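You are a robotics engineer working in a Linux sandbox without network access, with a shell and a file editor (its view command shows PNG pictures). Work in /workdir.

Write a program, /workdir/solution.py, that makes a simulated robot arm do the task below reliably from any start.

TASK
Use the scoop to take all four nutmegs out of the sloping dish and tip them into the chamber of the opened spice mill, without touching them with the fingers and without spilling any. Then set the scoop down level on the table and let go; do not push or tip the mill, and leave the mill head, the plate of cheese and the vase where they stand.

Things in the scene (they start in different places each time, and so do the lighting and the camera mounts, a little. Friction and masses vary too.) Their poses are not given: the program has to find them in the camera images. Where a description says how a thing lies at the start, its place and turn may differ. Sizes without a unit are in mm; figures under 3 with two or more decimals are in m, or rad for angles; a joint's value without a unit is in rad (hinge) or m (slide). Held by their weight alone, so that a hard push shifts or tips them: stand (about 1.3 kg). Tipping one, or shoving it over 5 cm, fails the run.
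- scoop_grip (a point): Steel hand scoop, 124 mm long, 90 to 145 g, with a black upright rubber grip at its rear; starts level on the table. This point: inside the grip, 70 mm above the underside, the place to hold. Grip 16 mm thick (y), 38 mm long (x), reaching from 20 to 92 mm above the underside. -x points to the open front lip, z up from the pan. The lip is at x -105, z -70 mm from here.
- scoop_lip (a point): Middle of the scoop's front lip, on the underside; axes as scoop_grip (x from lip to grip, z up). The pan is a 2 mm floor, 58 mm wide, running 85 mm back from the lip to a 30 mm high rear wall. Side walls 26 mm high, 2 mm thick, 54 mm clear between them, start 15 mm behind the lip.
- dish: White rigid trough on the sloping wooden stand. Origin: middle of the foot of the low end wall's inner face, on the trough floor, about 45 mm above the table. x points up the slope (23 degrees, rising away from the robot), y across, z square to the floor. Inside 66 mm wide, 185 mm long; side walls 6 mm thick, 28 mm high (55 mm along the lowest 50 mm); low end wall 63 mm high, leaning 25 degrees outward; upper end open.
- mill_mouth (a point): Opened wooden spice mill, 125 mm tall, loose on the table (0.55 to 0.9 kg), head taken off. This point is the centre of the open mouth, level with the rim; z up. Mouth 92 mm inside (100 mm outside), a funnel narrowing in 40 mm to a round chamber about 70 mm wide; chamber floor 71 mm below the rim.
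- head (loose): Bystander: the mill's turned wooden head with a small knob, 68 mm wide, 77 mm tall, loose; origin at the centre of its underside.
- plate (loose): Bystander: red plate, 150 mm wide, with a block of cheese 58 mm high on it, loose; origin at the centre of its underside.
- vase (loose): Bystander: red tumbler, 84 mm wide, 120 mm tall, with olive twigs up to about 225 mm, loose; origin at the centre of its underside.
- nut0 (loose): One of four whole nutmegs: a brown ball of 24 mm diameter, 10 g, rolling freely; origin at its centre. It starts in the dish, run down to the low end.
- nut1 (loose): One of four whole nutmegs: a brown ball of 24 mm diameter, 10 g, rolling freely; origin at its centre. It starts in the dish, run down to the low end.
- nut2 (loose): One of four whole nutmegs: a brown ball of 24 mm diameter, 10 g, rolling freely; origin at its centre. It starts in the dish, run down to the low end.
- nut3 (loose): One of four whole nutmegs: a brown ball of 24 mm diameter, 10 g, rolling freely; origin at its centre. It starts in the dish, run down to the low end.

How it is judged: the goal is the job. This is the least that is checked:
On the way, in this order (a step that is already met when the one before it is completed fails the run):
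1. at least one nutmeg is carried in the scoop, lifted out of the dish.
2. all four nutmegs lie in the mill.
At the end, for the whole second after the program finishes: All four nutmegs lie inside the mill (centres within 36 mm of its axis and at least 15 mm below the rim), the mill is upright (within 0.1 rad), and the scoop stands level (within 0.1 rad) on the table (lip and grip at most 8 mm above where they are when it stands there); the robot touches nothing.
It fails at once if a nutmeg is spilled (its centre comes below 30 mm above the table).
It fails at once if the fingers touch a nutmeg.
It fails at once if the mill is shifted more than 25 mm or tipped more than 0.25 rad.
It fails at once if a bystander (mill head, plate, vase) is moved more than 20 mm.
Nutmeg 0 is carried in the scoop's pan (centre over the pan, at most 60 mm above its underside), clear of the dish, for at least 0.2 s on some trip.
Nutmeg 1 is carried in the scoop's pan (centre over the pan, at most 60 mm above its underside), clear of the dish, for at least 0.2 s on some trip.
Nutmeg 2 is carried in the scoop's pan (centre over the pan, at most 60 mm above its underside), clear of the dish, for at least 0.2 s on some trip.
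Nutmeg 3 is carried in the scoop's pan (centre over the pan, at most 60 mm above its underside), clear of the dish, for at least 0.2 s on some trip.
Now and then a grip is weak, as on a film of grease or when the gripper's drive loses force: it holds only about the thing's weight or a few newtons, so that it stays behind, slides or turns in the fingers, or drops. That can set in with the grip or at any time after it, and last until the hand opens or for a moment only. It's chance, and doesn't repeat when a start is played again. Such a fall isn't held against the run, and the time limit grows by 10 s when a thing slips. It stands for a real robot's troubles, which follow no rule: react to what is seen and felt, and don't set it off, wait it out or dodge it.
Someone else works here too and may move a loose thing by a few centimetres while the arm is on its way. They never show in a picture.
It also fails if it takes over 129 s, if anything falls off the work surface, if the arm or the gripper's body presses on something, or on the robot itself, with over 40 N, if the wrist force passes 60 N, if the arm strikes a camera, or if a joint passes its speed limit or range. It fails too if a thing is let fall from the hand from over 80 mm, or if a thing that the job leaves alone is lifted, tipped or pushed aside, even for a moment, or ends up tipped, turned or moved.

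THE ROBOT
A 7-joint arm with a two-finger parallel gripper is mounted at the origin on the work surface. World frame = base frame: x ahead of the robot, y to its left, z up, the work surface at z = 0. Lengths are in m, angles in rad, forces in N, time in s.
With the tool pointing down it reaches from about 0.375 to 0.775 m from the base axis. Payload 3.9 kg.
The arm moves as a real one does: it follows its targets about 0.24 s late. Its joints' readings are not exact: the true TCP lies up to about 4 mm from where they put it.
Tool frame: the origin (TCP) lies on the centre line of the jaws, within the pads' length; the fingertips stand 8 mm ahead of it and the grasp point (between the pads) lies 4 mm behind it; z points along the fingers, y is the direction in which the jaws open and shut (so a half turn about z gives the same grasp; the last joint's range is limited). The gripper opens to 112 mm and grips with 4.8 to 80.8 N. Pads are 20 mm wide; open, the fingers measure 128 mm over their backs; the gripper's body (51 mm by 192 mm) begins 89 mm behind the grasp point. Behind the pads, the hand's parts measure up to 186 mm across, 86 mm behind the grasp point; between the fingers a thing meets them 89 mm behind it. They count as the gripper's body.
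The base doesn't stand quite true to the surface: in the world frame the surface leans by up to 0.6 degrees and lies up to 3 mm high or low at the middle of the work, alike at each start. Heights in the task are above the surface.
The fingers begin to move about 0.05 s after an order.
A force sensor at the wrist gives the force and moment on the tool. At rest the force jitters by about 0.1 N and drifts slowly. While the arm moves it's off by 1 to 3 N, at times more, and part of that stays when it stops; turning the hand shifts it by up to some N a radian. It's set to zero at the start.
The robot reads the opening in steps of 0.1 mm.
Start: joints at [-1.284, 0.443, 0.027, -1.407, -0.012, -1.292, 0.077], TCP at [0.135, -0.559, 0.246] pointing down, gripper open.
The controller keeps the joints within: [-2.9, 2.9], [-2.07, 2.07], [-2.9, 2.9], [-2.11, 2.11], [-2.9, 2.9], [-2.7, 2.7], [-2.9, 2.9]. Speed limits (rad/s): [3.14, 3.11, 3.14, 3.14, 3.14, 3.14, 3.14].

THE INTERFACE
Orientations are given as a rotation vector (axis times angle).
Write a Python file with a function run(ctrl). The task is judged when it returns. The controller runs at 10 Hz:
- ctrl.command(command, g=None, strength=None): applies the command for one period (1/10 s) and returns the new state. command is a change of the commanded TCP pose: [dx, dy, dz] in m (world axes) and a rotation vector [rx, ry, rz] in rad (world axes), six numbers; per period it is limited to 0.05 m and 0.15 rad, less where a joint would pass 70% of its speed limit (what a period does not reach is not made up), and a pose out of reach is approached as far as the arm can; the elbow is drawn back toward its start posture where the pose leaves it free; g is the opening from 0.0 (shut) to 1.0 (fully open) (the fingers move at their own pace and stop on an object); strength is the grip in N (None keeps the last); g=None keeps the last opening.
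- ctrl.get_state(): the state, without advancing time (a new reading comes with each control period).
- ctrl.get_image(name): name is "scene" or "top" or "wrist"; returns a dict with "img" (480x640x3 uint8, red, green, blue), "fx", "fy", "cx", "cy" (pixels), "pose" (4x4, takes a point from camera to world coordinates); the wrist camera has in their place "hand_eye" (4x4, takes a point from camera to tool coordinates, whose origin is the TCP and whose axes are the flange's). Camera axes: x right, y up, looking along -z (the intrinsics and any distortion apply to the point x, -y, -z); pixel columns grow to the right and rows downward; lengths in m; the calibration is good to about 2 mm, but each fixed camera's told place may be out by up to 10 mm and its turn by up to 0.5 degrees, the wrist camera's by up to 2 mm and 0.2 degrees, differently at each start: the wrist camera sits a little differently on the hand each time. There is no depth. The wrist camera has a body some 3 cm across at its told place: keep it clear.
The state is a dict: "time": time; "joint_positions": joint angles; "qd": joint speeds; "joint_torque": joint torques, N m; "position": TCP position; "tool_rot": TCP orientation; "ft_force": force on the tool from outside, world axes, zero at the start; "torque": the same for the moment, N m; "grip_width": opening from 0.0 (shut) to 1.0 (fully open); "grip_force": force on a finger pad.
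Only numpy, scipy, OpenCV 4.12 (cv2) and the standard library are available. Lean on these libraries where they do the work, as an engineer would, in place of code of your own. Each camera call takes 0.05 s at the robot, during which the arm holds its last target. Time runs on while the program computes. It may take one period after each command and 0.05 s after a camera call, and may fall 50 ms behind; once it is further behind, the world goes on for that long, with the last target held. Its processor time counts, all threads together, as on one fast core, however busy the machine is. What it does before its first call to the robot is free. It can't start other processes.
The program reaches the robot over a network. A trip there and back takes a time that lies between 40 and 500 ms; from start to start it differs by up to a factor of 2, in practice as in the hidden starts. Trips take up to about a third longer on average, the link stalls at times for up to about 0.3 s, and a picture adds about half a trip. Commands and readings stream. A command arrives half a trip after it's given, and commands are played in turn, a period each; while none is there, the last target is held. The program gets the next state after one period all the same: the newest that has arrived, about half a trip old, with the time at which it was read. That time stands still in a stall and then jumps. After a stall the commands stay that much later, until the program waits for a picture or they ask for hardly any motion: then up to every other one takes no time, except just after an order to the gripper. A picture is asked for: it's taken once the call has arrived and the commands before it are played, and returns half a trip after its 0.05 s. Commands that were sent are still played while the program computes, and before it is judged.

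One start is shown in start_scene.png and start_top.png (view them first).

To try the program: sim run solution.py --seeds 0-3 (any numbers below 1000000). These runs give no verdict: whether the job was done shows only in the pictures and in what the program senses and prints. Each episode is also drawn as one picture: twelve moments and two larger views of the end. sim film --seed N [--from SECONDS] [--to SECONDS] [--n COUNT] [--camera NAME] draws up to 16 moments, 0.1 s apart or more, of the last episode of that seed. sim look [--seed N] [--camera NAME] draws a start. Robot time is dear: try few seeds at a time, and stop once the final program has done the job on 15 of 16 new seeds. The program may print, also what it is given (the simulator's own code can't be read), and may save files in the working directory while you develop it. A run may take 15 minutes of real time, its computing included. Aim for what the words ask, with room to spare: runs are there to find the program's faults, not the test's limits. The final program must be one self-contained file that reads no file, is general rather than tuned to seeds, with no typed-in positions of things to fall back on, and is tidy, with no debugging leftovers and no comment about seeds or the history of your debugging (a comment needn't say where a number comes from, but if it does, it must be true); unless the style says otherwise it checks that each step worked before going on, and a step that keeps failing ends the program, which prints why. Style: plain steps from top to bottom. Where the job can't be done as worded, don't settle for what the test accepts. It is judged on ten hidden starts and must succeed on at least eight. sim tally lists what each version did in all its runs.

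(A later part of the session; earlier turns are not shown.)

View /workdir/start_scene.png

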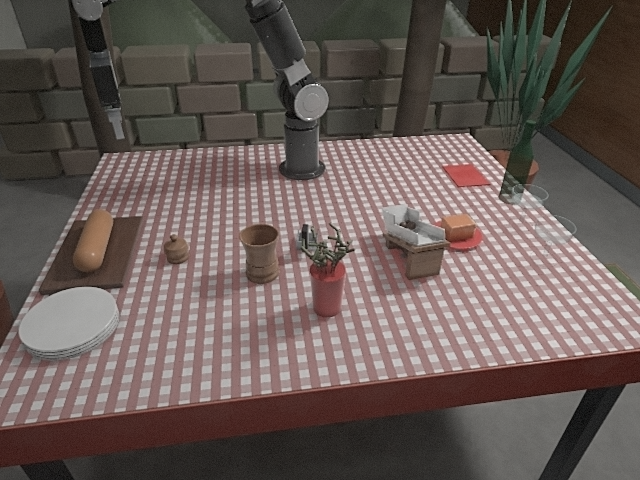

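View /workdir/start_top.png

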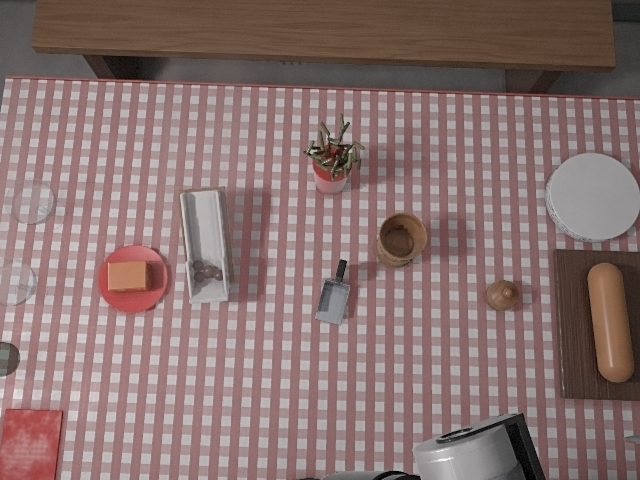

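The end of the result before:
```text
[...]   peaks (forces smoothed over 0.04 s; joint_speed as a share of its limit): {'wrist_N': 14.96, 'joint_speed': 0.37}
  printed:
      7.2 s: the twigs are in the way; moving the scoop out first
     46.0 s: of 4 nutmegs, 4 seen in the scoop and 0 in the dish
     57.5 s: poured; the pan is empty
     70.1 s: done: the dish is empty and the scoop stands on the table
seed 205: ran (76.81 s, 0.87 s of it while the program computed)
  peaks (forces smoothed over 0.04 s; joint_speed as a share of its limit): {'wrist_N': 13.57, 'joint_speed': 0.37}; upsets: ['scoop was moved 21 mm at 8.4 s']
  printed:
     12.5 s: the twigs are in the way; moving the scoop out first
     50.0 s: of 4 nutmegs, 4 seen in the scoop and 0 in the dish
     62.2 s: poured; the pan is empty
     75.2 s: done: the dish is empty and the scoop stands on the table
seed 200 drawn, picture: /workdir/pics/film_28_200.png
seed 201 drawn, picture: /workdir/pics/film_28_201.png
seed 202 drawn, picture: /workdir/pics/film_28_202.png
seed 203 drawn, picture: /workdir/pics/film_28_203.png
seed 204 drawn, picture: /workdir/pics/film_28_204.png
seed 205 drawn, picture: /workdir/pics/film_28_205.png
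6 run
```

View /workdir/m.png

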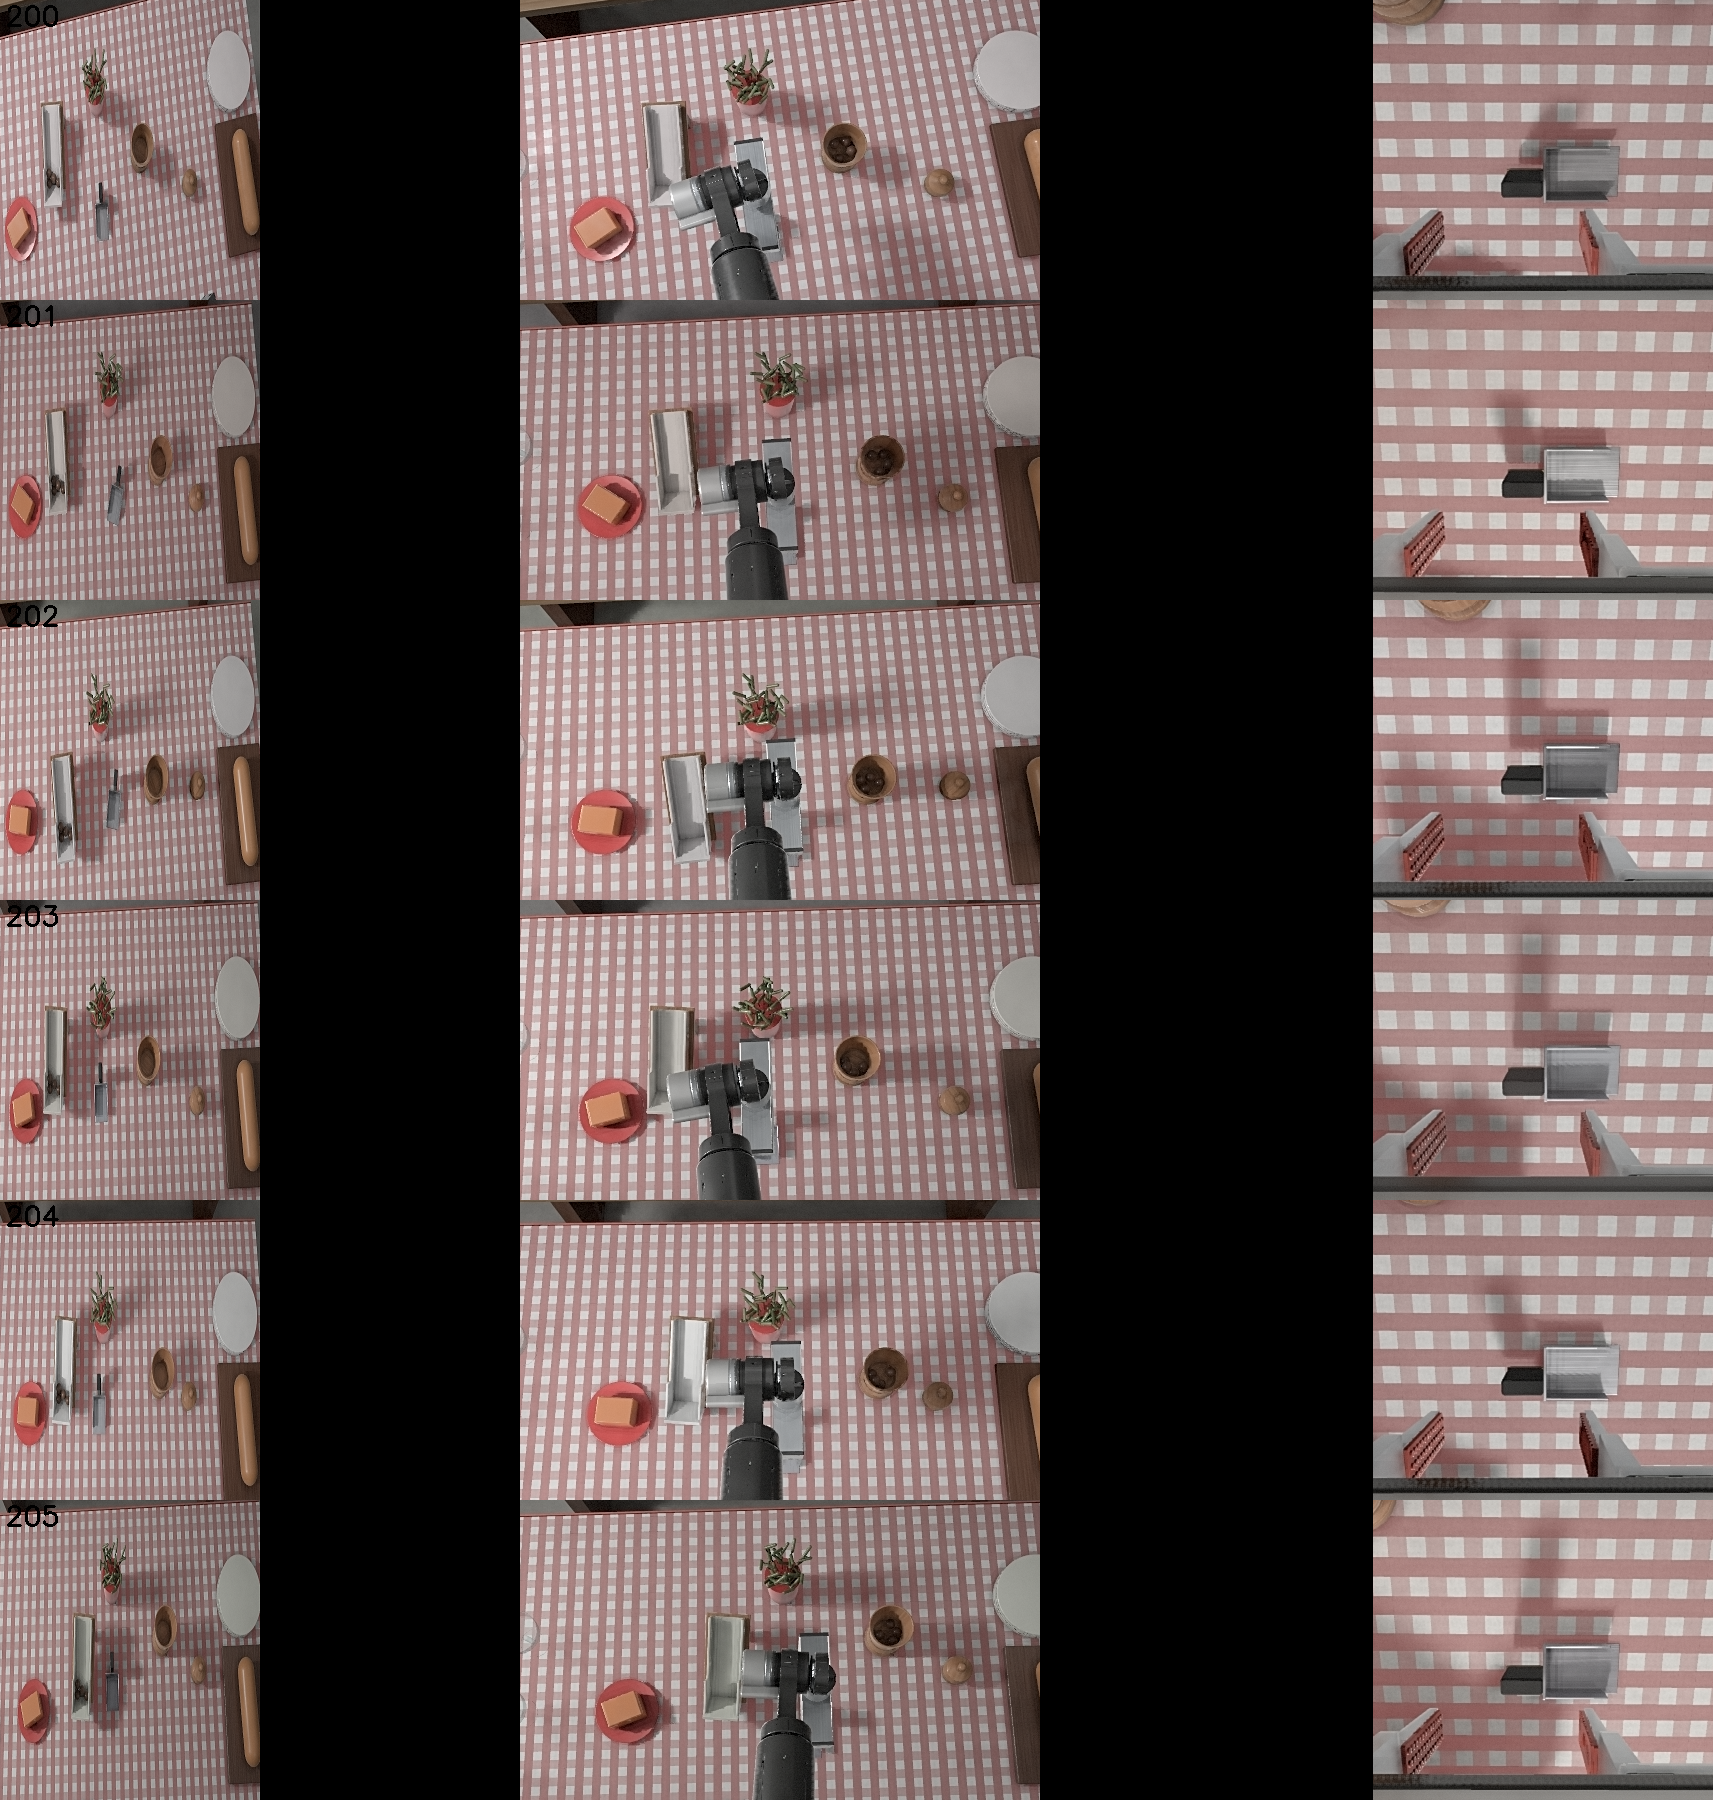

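```bash
cd /workdir; cat chk.py; cat f1.txt | tail -120; md5sum solution.py; sim tally
```

```text
import sys,re,subprocess,cv2,numpy as np
txt=open(sys.argv[1]).read(); rows=[]
def film(seed,t,cam):
    o=subprocess.run(f'sim film --seed {seed} --from {t} --to {t} --n 1 --camera {cam}',shell=True,capture_output=True,text=True).stdout
    return cv2.imread(o.split()[-1])
for m in re.finditer(r'seed (\d+): (?:.*?)\((\d+\.\d+) s.*?(?=\nseed )',txt,re.S):
    seed=m[1]; f=cv2.imread(re.search(rf'seed {seed} drawn, picture: (\S+)',txt)[1]); p=re.findall(r'([\d.]+) s: poured',m[0])
    w=film(seed,float(p[-1])+1.0 if p else float(m[2])-1,'wrist'); w=cv2.resize(w,(640,480),interpolation=cv2.INTER_CUBIC)[150:330,400:600]
    w=cv2.resize((255*((w-10.)/150).clip(0,1)**.8).astype(np.uint8),(333,300),interpolation=cv2.INTER_CUBIC)
    t0=cv2.resize(film(seed,0,'top'),(600,450),interpolation=cv2.INTER_CUBIC)[70:370,40:560]
    e=f[675:1125,600:][70:370,40:560]
    rows.append(np.hstack([cv2.putText(t0.copy(),seed,(5,25),0,.9,(0,0,0),2),e,w,f[675:1125,:600][40:340,130:470]]))
cv2.imwrite('m.png',np.vstack(rows))
seed 200: ran (65.73 s, 0.59 s of it while the program computed)
  peaks (forces smoothed over 0.04 s; joint_speed as a share of its limit): {'wrist_N': 14.49, 'joint_speed': 0.36}
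  printed:
     39.0 s: of 4 nutmegs, 4 seen in the scoop and 0 in the dish
     50.5 s: poured; the pan is empty
     64.2 s: done: the dish is empty and the scoop stands on the table
seed 201: ran (60.57 s, 0.72 s of it while the program computed)
  peaks (forces smoothed over 0.04 s; joint_speed as a share of its limit): {'wrist_N': 9.23, 'joint_speed': 0.4}
  printed:
     35.0 s: of 4 nutmegs, 4 seen in the scoop and 0 in the dish
     46.4 s: poured; the pan is empty
     59.1 s: done: the dish is empty and the scoop stands on the table
seed 202: ran (72.34 s, 0.85 s of it while the program computed)
  peaks (forces smoothed over 0.04 s; joint_speed as a share of its limit): {'wrist_N': 12.64, 'joint_speed': 0.37}
  printed:
      7.2 s: the twigs are in the way; moving the scoop out first
     46.9 s: of 4 nutmegs, 4 seen in the scoop and 0 in the dish
     58.4 s: poured; the pan is empty
     70.8 s: done: the dish is empty and the scoop stands on the table
seed 203: ran (83.86 s, 0.93 s of it while the program computed)
  peaks (forces smoothed over 0.04 s; joint_speed as a share of its limit): {'wrist_N': 11.18, 'joint_speed': 0.37}; upsets: ['scoop was moved 23 mm at 5.0 s']
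  printed:
      8.6 s: the twigs are in the way; moving the scoop out first
     21.8 s: the grip lost its force; letting go to grip again
     58.4 s: of 4 nutmegs, 4 seen in the scoop and 0 in the dish
     69.4 s: poured; the pan is empty
     82.3 s: done: the dish is empty and the scoop stands on the table
seed 204: ran (71.68 s, 0.77 s of it while the program computed)
  peaks (forces smoothed over 0.04 s; joint_speed as a share of its limit): {'wrist_N': 14.96, 'joint_speed': 0.37}
  printed:
      7.2 s: the twigs are in the way; moving the scoop out first
     46.0 s: of 4 nutmegs, 4 seen in the scoop and 0 in the dish
     57.5 s: poured; the pan is empty
     70.1 s: done: the dish is empty and the scoop stands on the table
seed 205: ran (76.81 s, 0.87 s of it while the program computed)
  peaks (forces smoothed over 0.04 s; joint_speed as a share of its limit): {'wrist_N': 13.57, 'joint_speed': 0.37}; upsets: ['scoop was moved 21 mm at 8.4 s']
  printed:
     12.5 s: the twigs are in the way; moving the scoop out first
     50.0 s: of 4 nutmegs, 4 seen in the scoop and 0 in the dish
     62.2 s: poured; the pan is empty
     75.2 s: done: the dish is empty and the scoop stands on the table
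seed 200 drawn, picture: /workdir/pics/film_28_200.png
seed 201 drawn, picture: /workdir/pics/film_28_201.png
seed 202 drawn, picture: /workdir/pics/film_28_202.png
seed 203 drawn, picture: /workdir/pics/film_28_203.png
seed 204 drawn, picture: /workdir/pics/film_28_204.png
seed 205 drawn, picture: /workdir/pics/film_28_205.png
6 run
ba53ce81046734f6e74903eebe7d06a1  solution.py
versions 1-1: 1 runs
version 2, p1.py: 1 runs, on seeds 1; peak wrist force 1 N, highest fall 0 mm, largest shift of a thing to be left alone 0 mm
version 3, dev.py: 1 runs, on seeds 1; peak wrist force 22 N, highest fall 8 mm, largest shift of a thing to be left alone 0 mm
version 4, dev.py: 1 runs, on seeds 1; peak wrist force 16 N, highest fall 44 mm, largest shift of a thing to be left alone 0 mm
version 5, dev.py: 4 runs, on seeds 13,15,17,34; peak wrist force 14 N, highest fall 132 mm, largest shift of a thing to be left alone 0 mm
version 6, dev.py: 2 runs, on seeds 15,34; peak wrist force 13 N, highest fall 65 mm, largest shift of a thing to be left alone 0 mm
version 7, dev_old.py: 1 runs, on seeds 15; peak wrist force 42 N, highest fall 4 mm, largest shift of a thing to be left alone 0 mm
version 8, dev_a.py: 1 runs, on seeds 2; peak wrist force 16 N, highest fall 47 mm, largest shift of a thing to be left alone 0 mm
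version 9, dev_b.py: 1 runs, on seeds 3; peak wrist force 8 N, highest fall 22 mm, largest shift of a thing to be left alone 0 mm
version 10, dev.py: 6 runs, on seeds 100-105; peak wrist force 17 N, highest fall 61 mm, largest shift of a thing to be left alone 0 mm
version 11, dev_a.py: 2 runs, on seeds 1,104; peak wrist force 2 N, highest fall 140 mm, largest shift of a thing to be left alone 0 mm
version 12, dev_b.py: 1 runs, on seeds 103; peak wrist force 21 N, highest fall 49 mm, largest shift of a thing to be left alone 0 mm
version 13, solution.py as it stands: 6 runs, on seeds 200-205; peak wrist force 15 N, highest fall 67 mm, largest shift of a thing to be left alone 0 mm
```

```bash
cd /workdir; sed -i 's/return cv2.imread(o.split()\[-1\])/return cv2.imread(o.split()[-1])[:450,:600]/' chk.py; python3 chk.py f1.txt; cat part_job.py
```

View /workdir/m.png

```text


# ---------------------------------------------------------------- finding the things

# Tool poses in the scoop's frame. Held lengthwise, the scoop's pitch is set by the pads and
# the wrist camera sees the pan. Held across, the hand takes less room behind it.
LENGTHWISE = shift(0.105, 0, 0.065) @ turn(z=-np.pi / 2) @ turn(x=np.pi)
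ACROSS = shift(0.105, 0, 0.078) @ turn(x=np.pi)

LANE_X = 0.35           # the lip travels along this line, between the robot and the things
LANE_Z = 0.19

# Where a nutmeg's centre can be, in the scoop's frame and in the dish's.
PAN_SPOTS = np.array([(x, y, 14) for x in range(-10, 75, 2) for y in range(-22, 23, 2)
                      if x < 10 or abs(y) <= 16]) * MM
DISH_SPOTS = np.array([(x, y, 12) for x in range(4, 60, 2) for y in range(-22, 23, 2)]) * MM

# How the scoop can shift between the pads, in the tool frame.
SLIPS = np.array([shift(x, 0, z + 12 * MM) @ turn(y=roll) for x in span(8 * MM, 2 * MM)
                  for z in span(21 * MM, 3 * MM) for roll in span(24 * DEG, 1.5 * DEG)])


def place(x, y, z, yaw=0.0, pitch=0.0):
    """A pose whose x axis has this heading; a positive pitch raises the scoop's lip."""
    return shift(x, y, z) @ turn(z=yaw) @ turn(y=pitch)


def on_dish_floor(x, y=0.0, yaw=0.0):
    """The scoop lying in the dish; for x below zero its lip rests on the end wall."""
    z = max(0.0, -x / np.tan(LEAN))
    return place(x, y, z, yaw, np.arcsin(z / 0.087))


class Scene:
    """Where the things were last seen, starting from the top picture."""

    def __init__(self, view):
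        centre, reach, headings = (0.58, 0.0), (0.30, 0.42), span(40 * DEG, 4 * DEG)
        xy, yaw, dish_score = match(view, DISH_PATCHES, centre, reach, headings)
        self.dish = place(*xy, DISH_Z, yaw, -SLOPE)
        view.blank(placed(DISH_BULK, self.dish))
        xy, yaw, scoop_score = match(view, SCOOP_PATCHES, centre, reach, headings)
        self.scoop = place(*xy, 0, yaw)
        xy, _, mill_score = match(view, MILL_PATCHES, centre, reach)
        self.mill = shift(*xy, MILL_Z)
        self.twigs, _, twig_score = match(view, TWIG_PATCHES, centre, reach)
        note('top', dish_score, scoop_score, mill_score, twig_score, eul(self.dish)[[0,1,3]], eul(self.scoop)[[0,1,3]], eul(self.mill)[:2], self.twigs)
        if min(dish_score, scoop_score, mill_score) < 0.25 or twig_score < 0.05:
            raise Failed("the dish, scoop, mill and vase are not all in the top picture")

    def over_dish(self, scoop):
        x, y, _ = apply(inv(self.dish), scoop[:3, 3])
        return -0.04 < x < 0.13 and abs(y) < 0.02

    def crowded(self):
        """Would the hand brush the twigs if it took the scoop lengthwise from the table?"""
        twigs = apply(inv(self.scoop @ LENGTHWISE), np.r_[self.twigs, 0])[:2]
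        gap = np.linalg.norm(np.maximum(np.abs(twigs) - (0.026, 0.096), 0))
        return gap < 0.075 and not self.over_dish(self.scoop)

    def free_spot(self):
        return place(LANE_X - 0.02, (self.dish[1, 3] + self.mill[1, 3]) / 2, 0)


def see_scoop(view, scene, reach, swing):
    """Find the scoop, lying in the dish or standing on the table. Returns whether it is seen."""
    if scene.over_dish(scene.scoop):
        poses = scene.dish @ np.array([on_dish_floor(x * MM, y * MM, yaw * DEG) for x in range(-22, 90)
                                       for y in range(-6, 7, 2) for yaw in (-3, 0, 3)])
        T = best_pose(view, SCOOP, poses, bonus=0.1 * grip_cover(view, poses))
        T, share = fit(view, SCOOP, T, (3 * MM, 3 * MM, 1 * MM, 0.01, 0.01, 0.03))
        note('scoop in dish', eul(inv(scene.dish) @ T), share, grip_cover(view, T[None])[0])
        if share > 0.55 and grip_cover(view, T[None])[0] > 0.4:
            scene.scoop = T
            return True
    view.blank(placed(DISH_BULK, scene.dish) + view.boxes[1:])
    xy, yaw, score = match(view, SCOOP_PATCHES, scene.scoop[:2, 3], (reach, reach),
                           heading(scene.scoop) + span(swing, 4 * DEG))
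    poses = slid_and_turned(place(*xy, 0, yaw), SCOOP, 9 * MM, 13.5 * DEG)
    T = best_pose(view, SCOOP, poses, bonus=0.1 * grip_cover(view, poses))
    T, share = fit(view, SCOOP, T, (5 * MM, 5 * MM, 0.2 * MM, 0.002, 0.002, 0.05))
    note('scoop', eul(T), score, share, grip_cover(view, T[None])[0])
    if score < 0.25 or share < 0.5:
        return False
    scene.scoop = T
    return True


def look_with_scoop(arm, just_taken=False):
    """Take a picture and check that the scoop sits in the hand as before.

    Returns the view and the scoop's pose in it.
    """
    view = arm.look()
    expected = view.tool @ arm.held
    spread = (1 * MM, 2 * MM, 1.5 * MM, 0.02, 0.005, 0.004)
    T, share = fit(view, SCOOP, expected, spread)
    note('hand', eul(LENGTHWISE @ inv(view.tool) @ T), share, grip_cover(view, T[None])[0], arm.width(), arm.state['grip_force'])
    if share < 0.7:
        poses = view.tool @ SLIPS @ inv(LENGTHWISE)
        other = best_pose(view, SCOOP, poses, bonus=0.2 * grip_cover(view, poses))
        other, other_share = fit(view, SCOOP, other, spread)
        note('hand search', eul(LENGTHWISE @ inv(view.tool) @ other), other_share, grip_cover(view, other[None])[0])
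        if other_share > share + 0.1:
            T = other
    distance, angle = apart(T, expected)
    moved = distance > 5 * MM or angle > 4 * DEG
    if moved or just_taken:
        arm.held = inv(view.tool) @ T
    if moved:
        arm.slipping("the scoop has shifted in the fingers")
    return view, view.tool @ arm.held


def see_dish(view, scene, scoop):
    """Find the dish near its last place. Returns the number of nutmegs in it, or None."""
    boxes = placed(SCOOP.boxes, scoop)
    view.blank(boxes)
    xy, yaw, score = match(view, DISH_PATCHES, scene.dish[:2, 3], (0.07, 0.07),
                           heading(scene.dish) + span(20 * DEG, 4 * DEG), DISH_RISE)
    poses = slid_and_turned(place(*xy, DISH_Z, yaw, -SLOPE), DISH, 15 * MM, 4.5 * DEG)
    T = best_pose(view, DISH, poses, boxes)
    T, share = fit(view, DISH, T, (5 * MM, 5 * MM, 5 * MM, 0.01, 0.01, 0.05), boxes)
    note('dish', eul(T), score, share)
    if score < 0.3 or share < 0.75:
        return None
    scene.dish = T
    return count_in_dish(view, scene, scoop)


def count_in_dish(view, scene, scoop):
    boxes = placed(SCOOP.boxes, scoop) + placed(DISH.boxes, scene.dish)
    return len(find_nutmegs(view, scene.dish, DISH_SPOTS, boxes))


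def nutmegs_in_pan(view, scene, scoop, from_x):
    """How far behind the lip each nutmeg in the pan lies."""
    boxes = placed(SCOOP.boxes, scoop) + placed(DISH.boxes, scene.dish)
    nuts = find_nutmegs(view, scoop, PAN_SPOTS[PAN_SPOTS[:, 0] >= from_x], boxes)
    note('pan', (nuts[:, :2] * 1000).round().astype(int).tolist())
    return nuts[:, 0]


def see_mill(view, scene, scoop):
    """Find the mill's rim near its last place. Returns whether it is seen."""
    boxes = placed(SCOOP.boxes, scoop)
    view.blank(boxes + view.boxes[1:])
    xy, _, score = match(view, MILL_PATCHES, scene.mill[:2, 3], (0.07, 0.07))
    T = best_pose(view, MILL, slid_and_turned(shift(*xy, MILL_Z), MILL, 18 * MM, 0), boxes)
    T, share = fit(view, MILL, T, (5 * MM, 5 * MM, 1 * MM, 0.005, 0.005, 0.001), boxes)
    note('mill', eul(T)[:3], score, share)
    if score < 0.15 or share < 0.6:
        return False
    scene.mill = shift(*T[:2, 3], MILL_Z)
    return True


# ---------------------------------------------------------------- the steps

WEDGED_FORCE = 6.0
DIP = -2 * DEG          # the lip leads, a little lower than the heel
CARRY = 12 * DEG        # lip up, so that the nutmegs lie at the back


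def reach_for_scoop(arm, scene):
    """Bring the open fingers round the grip, looking twice on the way. Returns the hold."""
    for _ in range(5):
        hold = ACROSS if scene.crowded() else LENGTHWISE
        arm.move(shift(z=0.21) @ scene.scoop @ hold, 0.45, 1.4)
        view = arm.look()
        twigs, _, score = match(view, TWIG_PATCHES, scene.twigs, (0.06, 0.06))
        note('twigs', twigs, score)
        if score > 0.1:
            scene.twigs = twigs
        seen = see_scoop(view, scene, 0.14, 60 * DEG)
        for _ in range(3):
            if not seen or (hold is LENGTHWISE and scene.crowded()):
                break
            before = scene.scoop
            arm.wait(1, g=1.0 if hold is LENGTHWISE else 0.5)
            arm.move(before @ shift(z=0.055) @ hold)
            seen = see_scoop(arm.look(), scene, 0.07, 24 * DEG)
            if seen and apart(before, scene.scoop)[0] < 10 * MM:
                arm.move(scene.scoop @ hold, 0.1)
                arm.wait(2)
                return hold
    raise Failed("the scoop is not to be found upright and at rest")


def pick_up(arm, scene):
    """Take the scoop lengthwise, first moving it out from under the twigs if need be."""
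    for _ in range(4):
        if reach_for_scoop(arm, scene) is LENGTHWISE:
            break
        arm.say("the twigs are in the way; moving the scoop out first")
        arm.grasp(ACROSS, 16 * MM)
        arm.move(shift(z=0.010) @ scene.scoop, 0.1)
        arm.move(shift(z=0.010) @ scene.free_spot(), 0.2)
        scene.scoop = scene.free_spot()
        arm.move(shift(z=0.002) @ scene.scoop, 0.05)
        arm.wait(2)
        arm.open(0.056)
        arm.move(shift(z=0.05) @ arm.goal())
    else:
        raise Failed("the scoop cannot be brought clear of the twigs")
    arm.grasp(LENGTHWISE, 38 * MM)
    if scene.over_dish(scene.scoop):        # leave any nutmegs behind in the dish
        x = (inv(scene.dish) @ scene.scoop)[0, 3]
        arm.move(scene.dish @ place(max(x, 0.02), 0, 0.006, 0, DIP), 0.05, 0.3)
        arm.move(scene.dish @ place(0.07, 0, 0.015, 0, DIP), 0.05)
    else:
        arm.move(shift(z=0.02) @ scene.scoop, 0.1)
    look_with_scoop(arm, just_taken=True)
    arm.move(shift(z=LANE_Z - arm.goal()[2, 3]) @ arm.goal())


def let_go_after_slip(arm, scene):
    """Rest the scoop in the dish or on the table, if it is still in the hand, and open."""
    arm.firm, arm.carry_on = False, True
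    try:
        scoop = arm.goal()
        x, _, z = (inv(scene.dish) @ scoop)[:3, 3]
        above_its_place = np.linalg.norm((scoop - scene.scoop)[:2, 3]) < 0.015
        if scene.over_dish(scoop) and z < 0.06:
            arm.move(scene.dish @ place(max(x, 0.012), 0, 0.003), 0.05, 0.3)
        elif scoop[2, 3] < 0.04 or (above_its_place and not scene.over_dish(scoop)):
            arm.move(place(*scoop[:2, 3], 0.003, heading(scoop)), 0.15)
        else:
            arm.move(shift(z=LANE_Z - scoop[2, 3]) @ scoop, 0.2)
            arm.move(shift(z=LANE_Z) @ scene.free_spot())
            arm.move(shift(z=0.003) @ scene.free_spot(), 0.15)
        arm.wait(3)
    except Slipped:
        pass
    scoop = arm.tool() @ arm.held
    if scene.over_dish(scoop):
        scene.scoop = scene.dish @ on_dish_floor(0.02)
    else:
        scene.scoop = place(*scoop[:2, 3], 0, heading(scoop))
    arm.open(arm.held_width + 0.04)
    arm.move(arm.goal() @ shift(z=-0.05))


def inspect_dish(arm, scene):
    """Go beside the dish, find it, and return the number of nutmegs in it."""
    for aside in (0.07, 0.10, 0.085):
        x, y = scene.dish[:2, 3]
        arm.move(place(max(LANE_X, x - 0.12), y + aside, LANE_Z, heading(scene.dish), -15 * DEG), 0.3)
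        view, scoop = look_with_scoop(arm)
        count = see_dish(view, scene, scoop)
        if count:
            return count
    if count is None:
        raise Failed("the wrist camera does not find the dish")
    return 0


def load_scoop(arm, scene):
    """Get the nutmegs over the lip and into the pan. Returns False if it had to back out."""
    def in_dish(x, z, pitch=DIP, y=0.0):        # the lip's place in the dish, in mm
        return scene.dish @ place(x * MM, y * MM, z * MM, 0, pitch)

    def by_wall(gap, z, pitch, y=0.0):
        return in_dish(gap - z * np.tan(LEAN), z, pitch, y)

    def back_out(why):
        arm.say(f"{why}; backing out of the dish")
        arm.move(in_dish(60, 40), 0.06, 0.3)
        arm.move(in_dish(70, 85))
        return False

    # Line up with the dish, above the nutmegs.
    arm.move(in_dish(70, 85), 0.3)
    arm.move(in_dish(70, 40), 0.12)
    view, scoop = look_with_scoop(arm)
    spread = (1.5 * MM, 1 * MM, 1 * MM, 0.001, 0.001, 0.001)
    dish, share = fit(view, DISH, scene.dish, spread, placed(SCOOP.boxes, scoop))
    note('dish', eul(dish), share)
    if share < 0.45:
        return back_out("the dish is not where it was")
    scene.dish = dish
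    free = arm.force(2)

    # Feel for the floor.
    arm.move(in_dish(70, 2), 0.06)
    arm.wait(4)
    contact = arm.touch(-dish[:3, 2], 14 * MM, 2.5 * MM, 7 * MM, free)
    if contact is None:
        raise Slipped("the lip did not meet the dish's floor")
    scene.dish = dish @ shift(y=(inv(dish) @ arm.goal())[1, 3], z=(inv(dish) @ contact)[2, 3])
    note('floor', eul(inv(dish) @ scene.dish)[1:3]); NOTES.append((arm.state['time'], scene.dish, arm.held))
    arm.wait(3)

    # Slide under the nutmegs, stopping short of the corner so that the pan's walls pinch none.
    arm.follow(lambda t: in_dish(70 - 64 * t, max(1.0, 7 - 16 * t)), 3.2)

    # Climb close along the end wall, tilting back as fast as the heel clears the floor.
    arm.follow(lambda t: by_wall(max(3.5, 6.7 - 25 * t), 1 + 43 * t, DIP + 29 * DEG * t ** 1.2), 3.0)

    # Touch the wall, so that the nutmegs lying in the gap roll in.
    for locked in (False, True):
        view, scoop = look_with_scoop(arm)
        note('load', (arm.state["ft_force"] - free).round(1))
        if np.linalg.norm(arm.state["ft_force"] - free) > WEDGED_FORCE:
            return back_out("the scoop is wedged")
        if not np.any(nutmegs_in_pan(view, scene, scoop, -10 * MM) < (-1 if locked else 3) * MM):
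            break
        if locked:
            # Three abreast hold one another: let the middle one sink, and shake the others in.
            arm.say("nutmegs are locked at the lip; shaking them in")
            for y in (3, -3, 0):
                arm.move(by_wall(10, 48, 30 * DEG, y), 0.03, 0.2)
                arm.wait(2)
            if DEV_LOOK: arm.look()
            arm.move(by_wall(3.5, 45, 27.5 * DEG), 0.02, 0.2)
            arm.wait(3)
        arm.touch(-dish[:3, 0], 9 * MM, 2 * MM, 2.5 * MM)
        arm.wait(3)
    return True


def lift_out(arm, scene):
    """Lift the loaded scoop out of the dish. Returns the nutmegs seen aboard and left behind."""
    arm.carry_on = True
    x, y, z = arm.goal()[:3, 3]
    arm.move(place(x - 0.015, y, z + 0.08, heading(scene.dish), CARRY), 0.1)
    arm.move(place(max(LANE_X, x - 0.13), y + 0.07, LANE_Z, heading(scene.dish), CARRY), 0.18)
    view, scoop = look_with_scoop(arm)
    return len(nutmegs_in_pan(view, scene, scoop, 10 * MM)), count_in_dish(view, scene, scoop)


def carry_to_mill(arm, scene):
    """Bring the lip over the mill's mouth. Returns the mouth's pose, turned as the scoop is."""
    for _ in range(4):
        x, y = scene.mill[:2, 3]
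        arm.move(place(max(LANE_X, x - 0.19), y + 0.06, LANE_Z, 0, CARRY), 0.25, 0.8)
        view, scoop = look_with_scoop(arm)
        if not see_mill(view, scene, scoop):
            continue
        # The grip swings away from the vase, and further round for a mill at arm's length.
        before = scene.mill
        x, y = before[:2, 3]
        swing = np.interp(np.hypot(x, y), (0.55, 0.65), (40 * DEG, 58 * DEG))
        yaw = np.arctan2(y, x) + np.sign(y - scene.twigs[1]) * swing
        arm.move(before @ turn(z=yaw) @ place(0.015, 0, 0.04, 0, 8 * DEG), 0.18, 0.8)
        view, scoop = look_with_scoop(arm)
        if see_mill(view, scene, scoop) and apart(before, scene.mill)[0] < 0.05:
            return scene.mill @ turn(z=yaw)
    raise Failed("the wrist camera does not find the mill")


def pour(arm, scene, mouth):
    """Tip slowly, with the lip low in the mouth, until the pan is empty."""
    mouth = shift(z=arm.doubt()) @ mouth
    arm.move(mouth @ place(0.012, 0, 0.015, 0, 4 * DEG), 0.08)
    arm.move(mouth @ place(0.012, 0, 0.008, 0, -8 * DEG), 0.08, 0.16)
    for tilt in (20, 30, 40):
        arm.move(mouth @ place(0.012, 0, 0.005, 0, -tilt * DEG), 0.08, 0.4)
        arm.wait(2)
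        view, scoop = look_with_scoop(arm)
        if len(nutmegs_in_pan(view, scene, scoop, 16 * MM)) == 0:
            arm.say("poured; the pan is empty")
            arm.move(mouth @ place(0.04, 0, 0.055, 0, -10 * DEG), 0.15)
            if DEV_LOOK: arm.look()
            return
    raise Failed("nutmegs stay in the tipped scoop")


def set_down(arm, scene):
    """Stand the scoop on the free spot and take the hand off it."""
    arm.carry_on = True
    scene.scoop = scene.free_spot()
    arm.move(shift(z=LANE_Z) @ scene.scoop, 0.3, 1.0)
    arm.move(shift(z=0.040) @ scene.scoop)
    look_with_scoop(arm)
    arm.move(shift(z=0.004 + arm.doubt()) @ scene.scoop, 0.08)
    arm.wait(4)
    if arm.touch(np.array([0, 0, -1.0]), 12 * MM + 2 * arm.doubt(), 2 * MM, 1 * MM) is None:
        arm.say("the table was not felt, though the scoop should be down on it")
    arm.open(0.08)


def make_trip(arm, scene):
    """One trip from the dish to the mill. Returns how many nutmegs may still be in the dish."""
    if arm.held is None:
        pick_up(arm, scene)
    elif not arm.firm:
        raise Slipped("the grip has to be renewed before another trip")
    arm.carry_on = False
    left = inspect_dish(arm, scene)
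    if left == 0:
        arm.say("no nutmeg is to be seen in the dish")
    elif load_scoop(arm, scene):
        aboard, behind = lift_out(arm, scene)
        arm.say(f"of {left} nutmegs, {aboard} seen in the scoop and {behind} in the dish")
        if aboard or behind < left:
            pour(arm, scene, carry_to_mill(arm, scene))
            arm.move(shift(z=LANE_Z) @ scene.free_spot(), 0.3, 1.0)
        left = max(behind, left - aboard)       # any not accounted for are looked for again
    return left


def do_job(arm):
    scene = Scene(View(arm.ctrl.get_image("top")))
    left = NUTMEGS
    for _ in range(7):
        try:
            if left:
                left = make_trip(arm, scene)
            if not left:
                if arm.held is not None:
                    set_down(arm, scene)
                break
        except Slipped as why:
            arm.say(f"{why}; letting go to grip again")
            let_go_after_slip(arm, scene)
    else:
        raise Failed("too many slips or short loads")
    arm.move(shift(z=0.13) @ arm.goal())
    if not see_scoop(arm.look(), scene, 0.14, 60 * DEG):
        raise Failed("the scoop is not seen standing on the table")
    arm.say("done: the dish is empty and the scoop stands on the table")


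def run(ctrl):
    arm = Arm(ctrl)
    try:
        do_job(arm)
    except Failed as why:
        arm.say(f"stopped: {why}")
```

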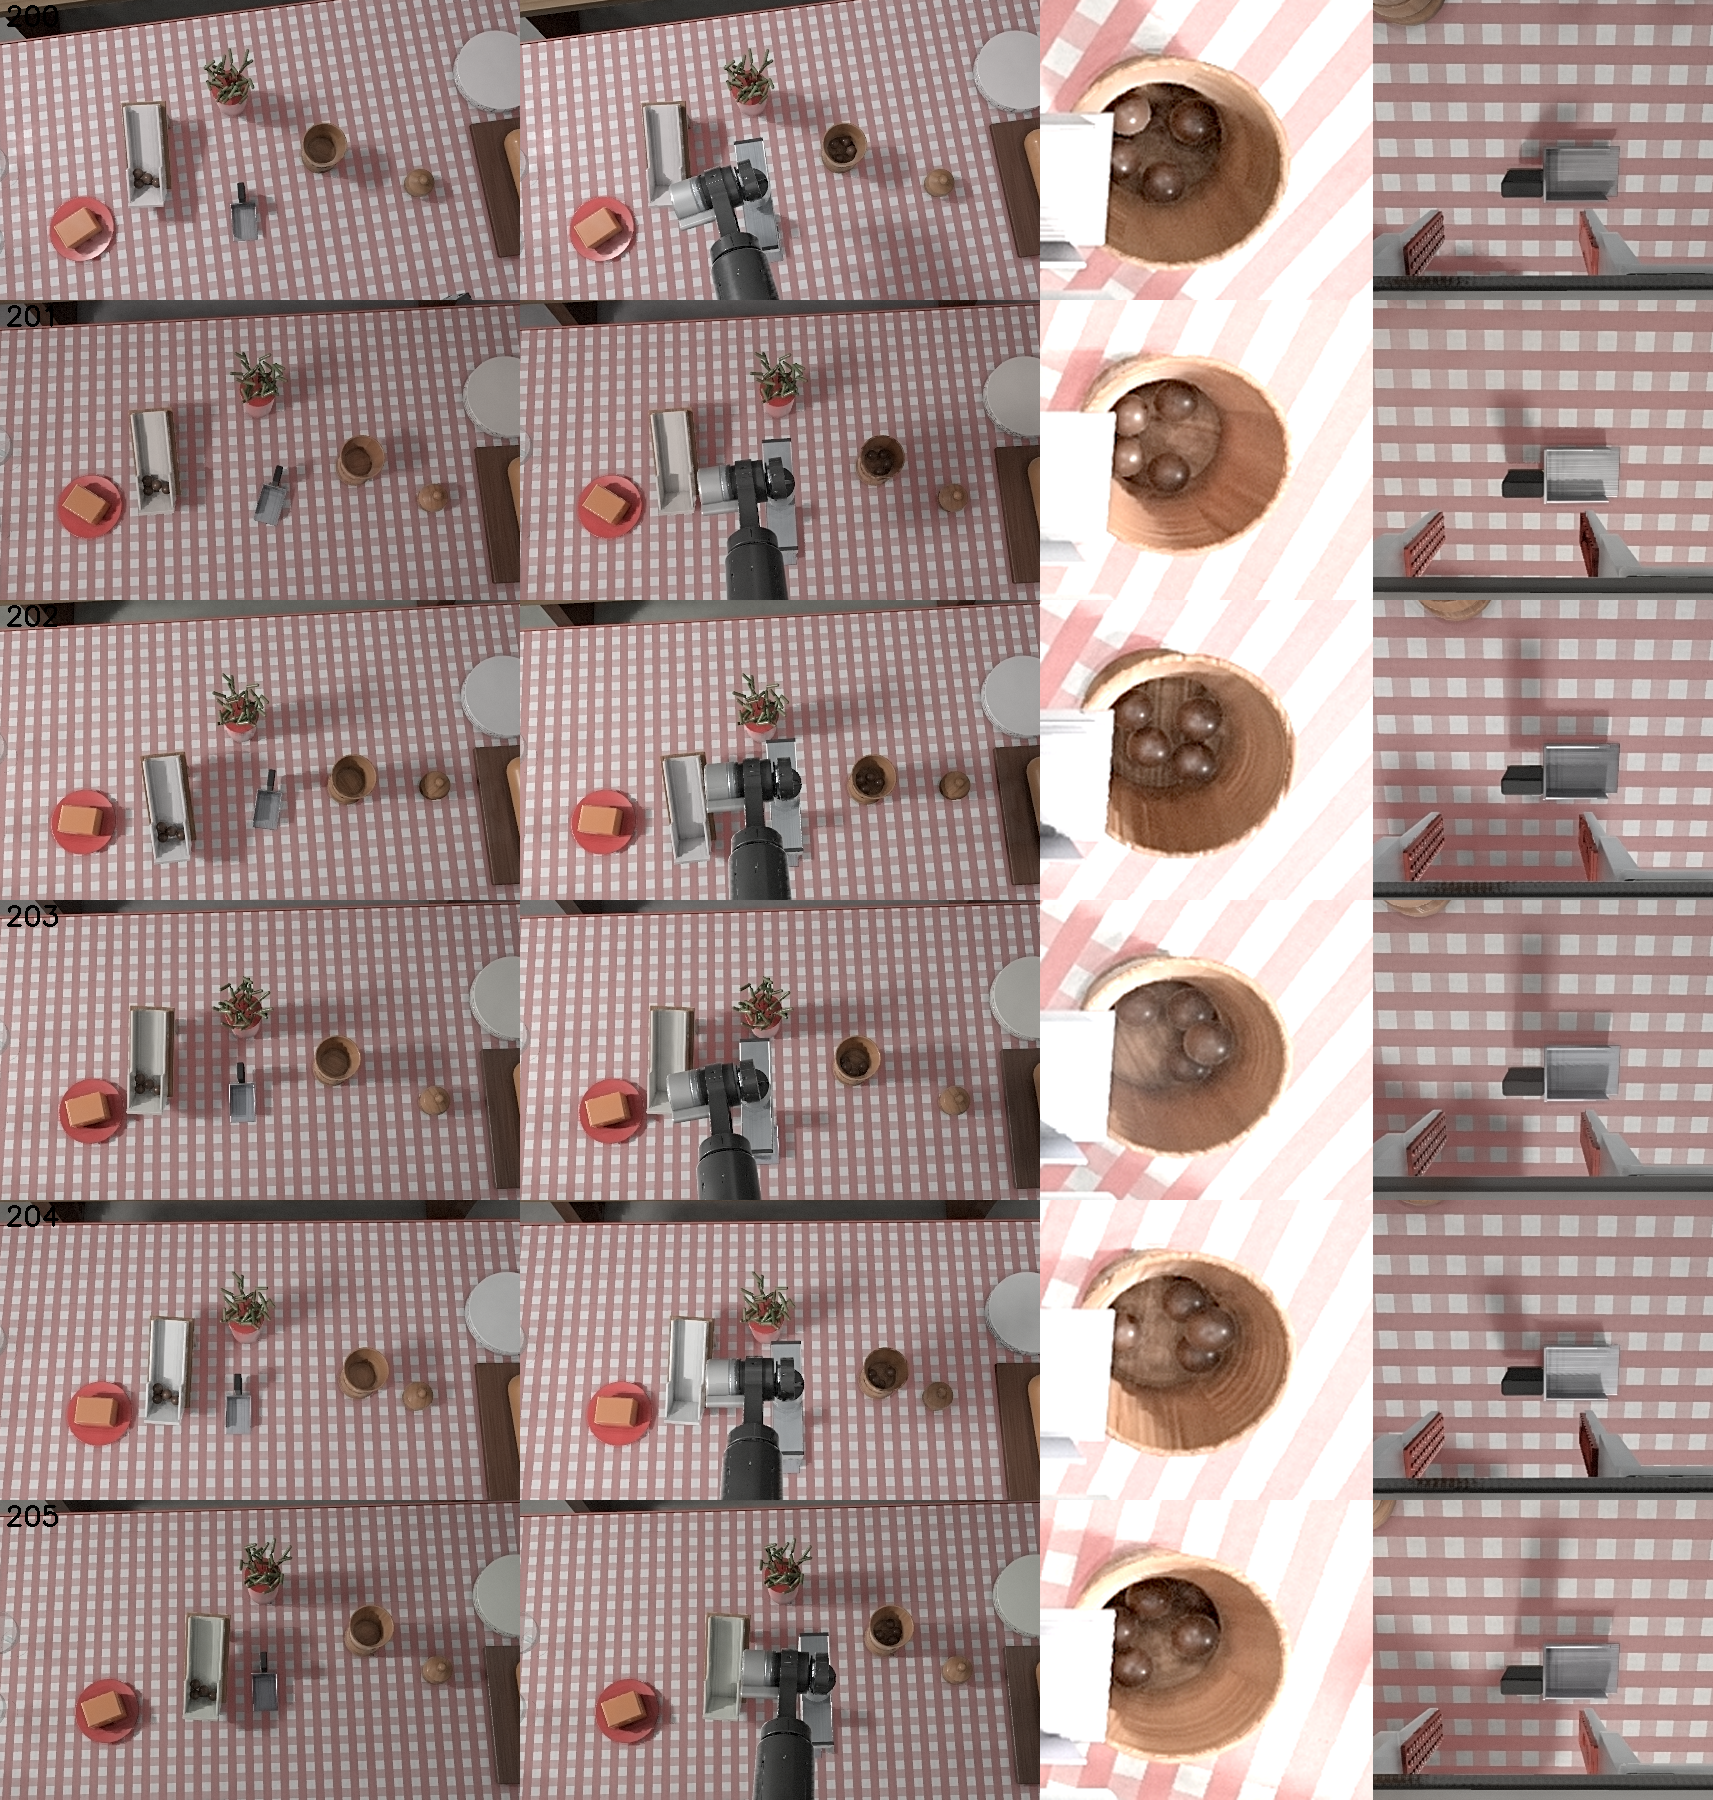

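```bash
cd /workdir; sim run solution.py --seeds 206-210 > f2.txt; cat f2.txt; python3 chk.py f2.txt; sim tally | tail -1
```

View /workdir/m.png

```text
seed 206: ran (77.78 s, 0.87 s of it while the program computed)
  peaks (forces smoothed over 0.04 s; joint_speed as a share of its limit): {'wrist_N': 10.79, 'joint_speed': 0.38}; upsets: ['scoop was moved 22 mm at 8.1 s']
  printed:
     11.9 s: the twigs are in the way; moving the scoop out first
     51.6 s: of 4 nutmegs, 4 seen in the scoop and 0 in the dish
     63.1 s: poured; the pan is empty
     76.2 s: done: the dish is empty and the scoop stands on the table
seed 207: ran (72.76 s, 1.1 s of it while the program computed)
  peaks (forces smoothed over 0.04 s; joint_speed as a share of its limit): {'wrist_N': 8.9, 'joint_speed': 0.37}; upsets: ['scoop was moved 16 mm at 2.5 s']
  printed:
      9.5 s: the twigs are in the way; moving the scoop out first
     47.9 s: of 4 nutmegs, 4 seen in the scoop and 0 in the dish
     59.1 s: poured; the pan is empty
     71.3 s: done: the dish is empty and the scoop stands on the table
seed 208: ran (65.08 s, 0.74 s of it while the program computed)
  peaks (forces smoothed over 0.04 s; joint_speed as a share of its limit): {'wrist_N': 15.54, 'joint_speed': 0.31}
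  printed:
     39.0 s: of 4 nutmegs, 4 seen in the scoop and 0 in the dish
     50.4 s: poured; the pan is empty
     63.5 s: done: the dish is empty and the scoop stands on the table
seed 209: ran (77.49 s, 1.02 s of it while the program computed)
  peaks (forces smoothed over 0.04 s; joint_speed as a share of its limit): {'wrist_N': 13.96, 'joint_speed': 0.38}
  printed:
     10.2 s: the twigs are in the way; moving the scoop out first
     51.7 s: of 4 nutmegs, 4 seen in the scoop and 0 in the dish
     63.6 s: poured; the pan is empty
     75.9 s: done: the dish is empty and the scoop stands on the table
seed 210: ran (62.02 s, 0.76 s of it while the program computed)
  peaks (forces smoothed over 0.04 s; joint_speed as a share of its limit): {'wrist_N': 10.53, 'joint_speed': 0.32}; upsets: ['scoop was moved 23 mm at 4.5 s']
  printed:
     36.6 s: of 4 nutmegs, 4 seen in the scoop and 0 in the dish
     47.8 s: poured; the pan is empty
     60.5 s: done: the dish is empty and the scoop stands on the table
seed 206 drawn, picture: /workdir/pics/film_33_206.png
seed 207 drawn, picture: /workdir/pics/film_33_207.png
seed 208 drawn, picture: /workdir/pics/film_33_208.png
seed 209 drawn, picture: /workdir/pics/film_33_209.png
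seed 210 drawn, picture: /workdir/pics/film_33_210.png
5 run
version 13, solution.py as it stands: 11 runs, on seeds 200-210; peak wrist force 16 N, highest fall 67 mm, largest shift of a thing to be left alone 0 mm
```

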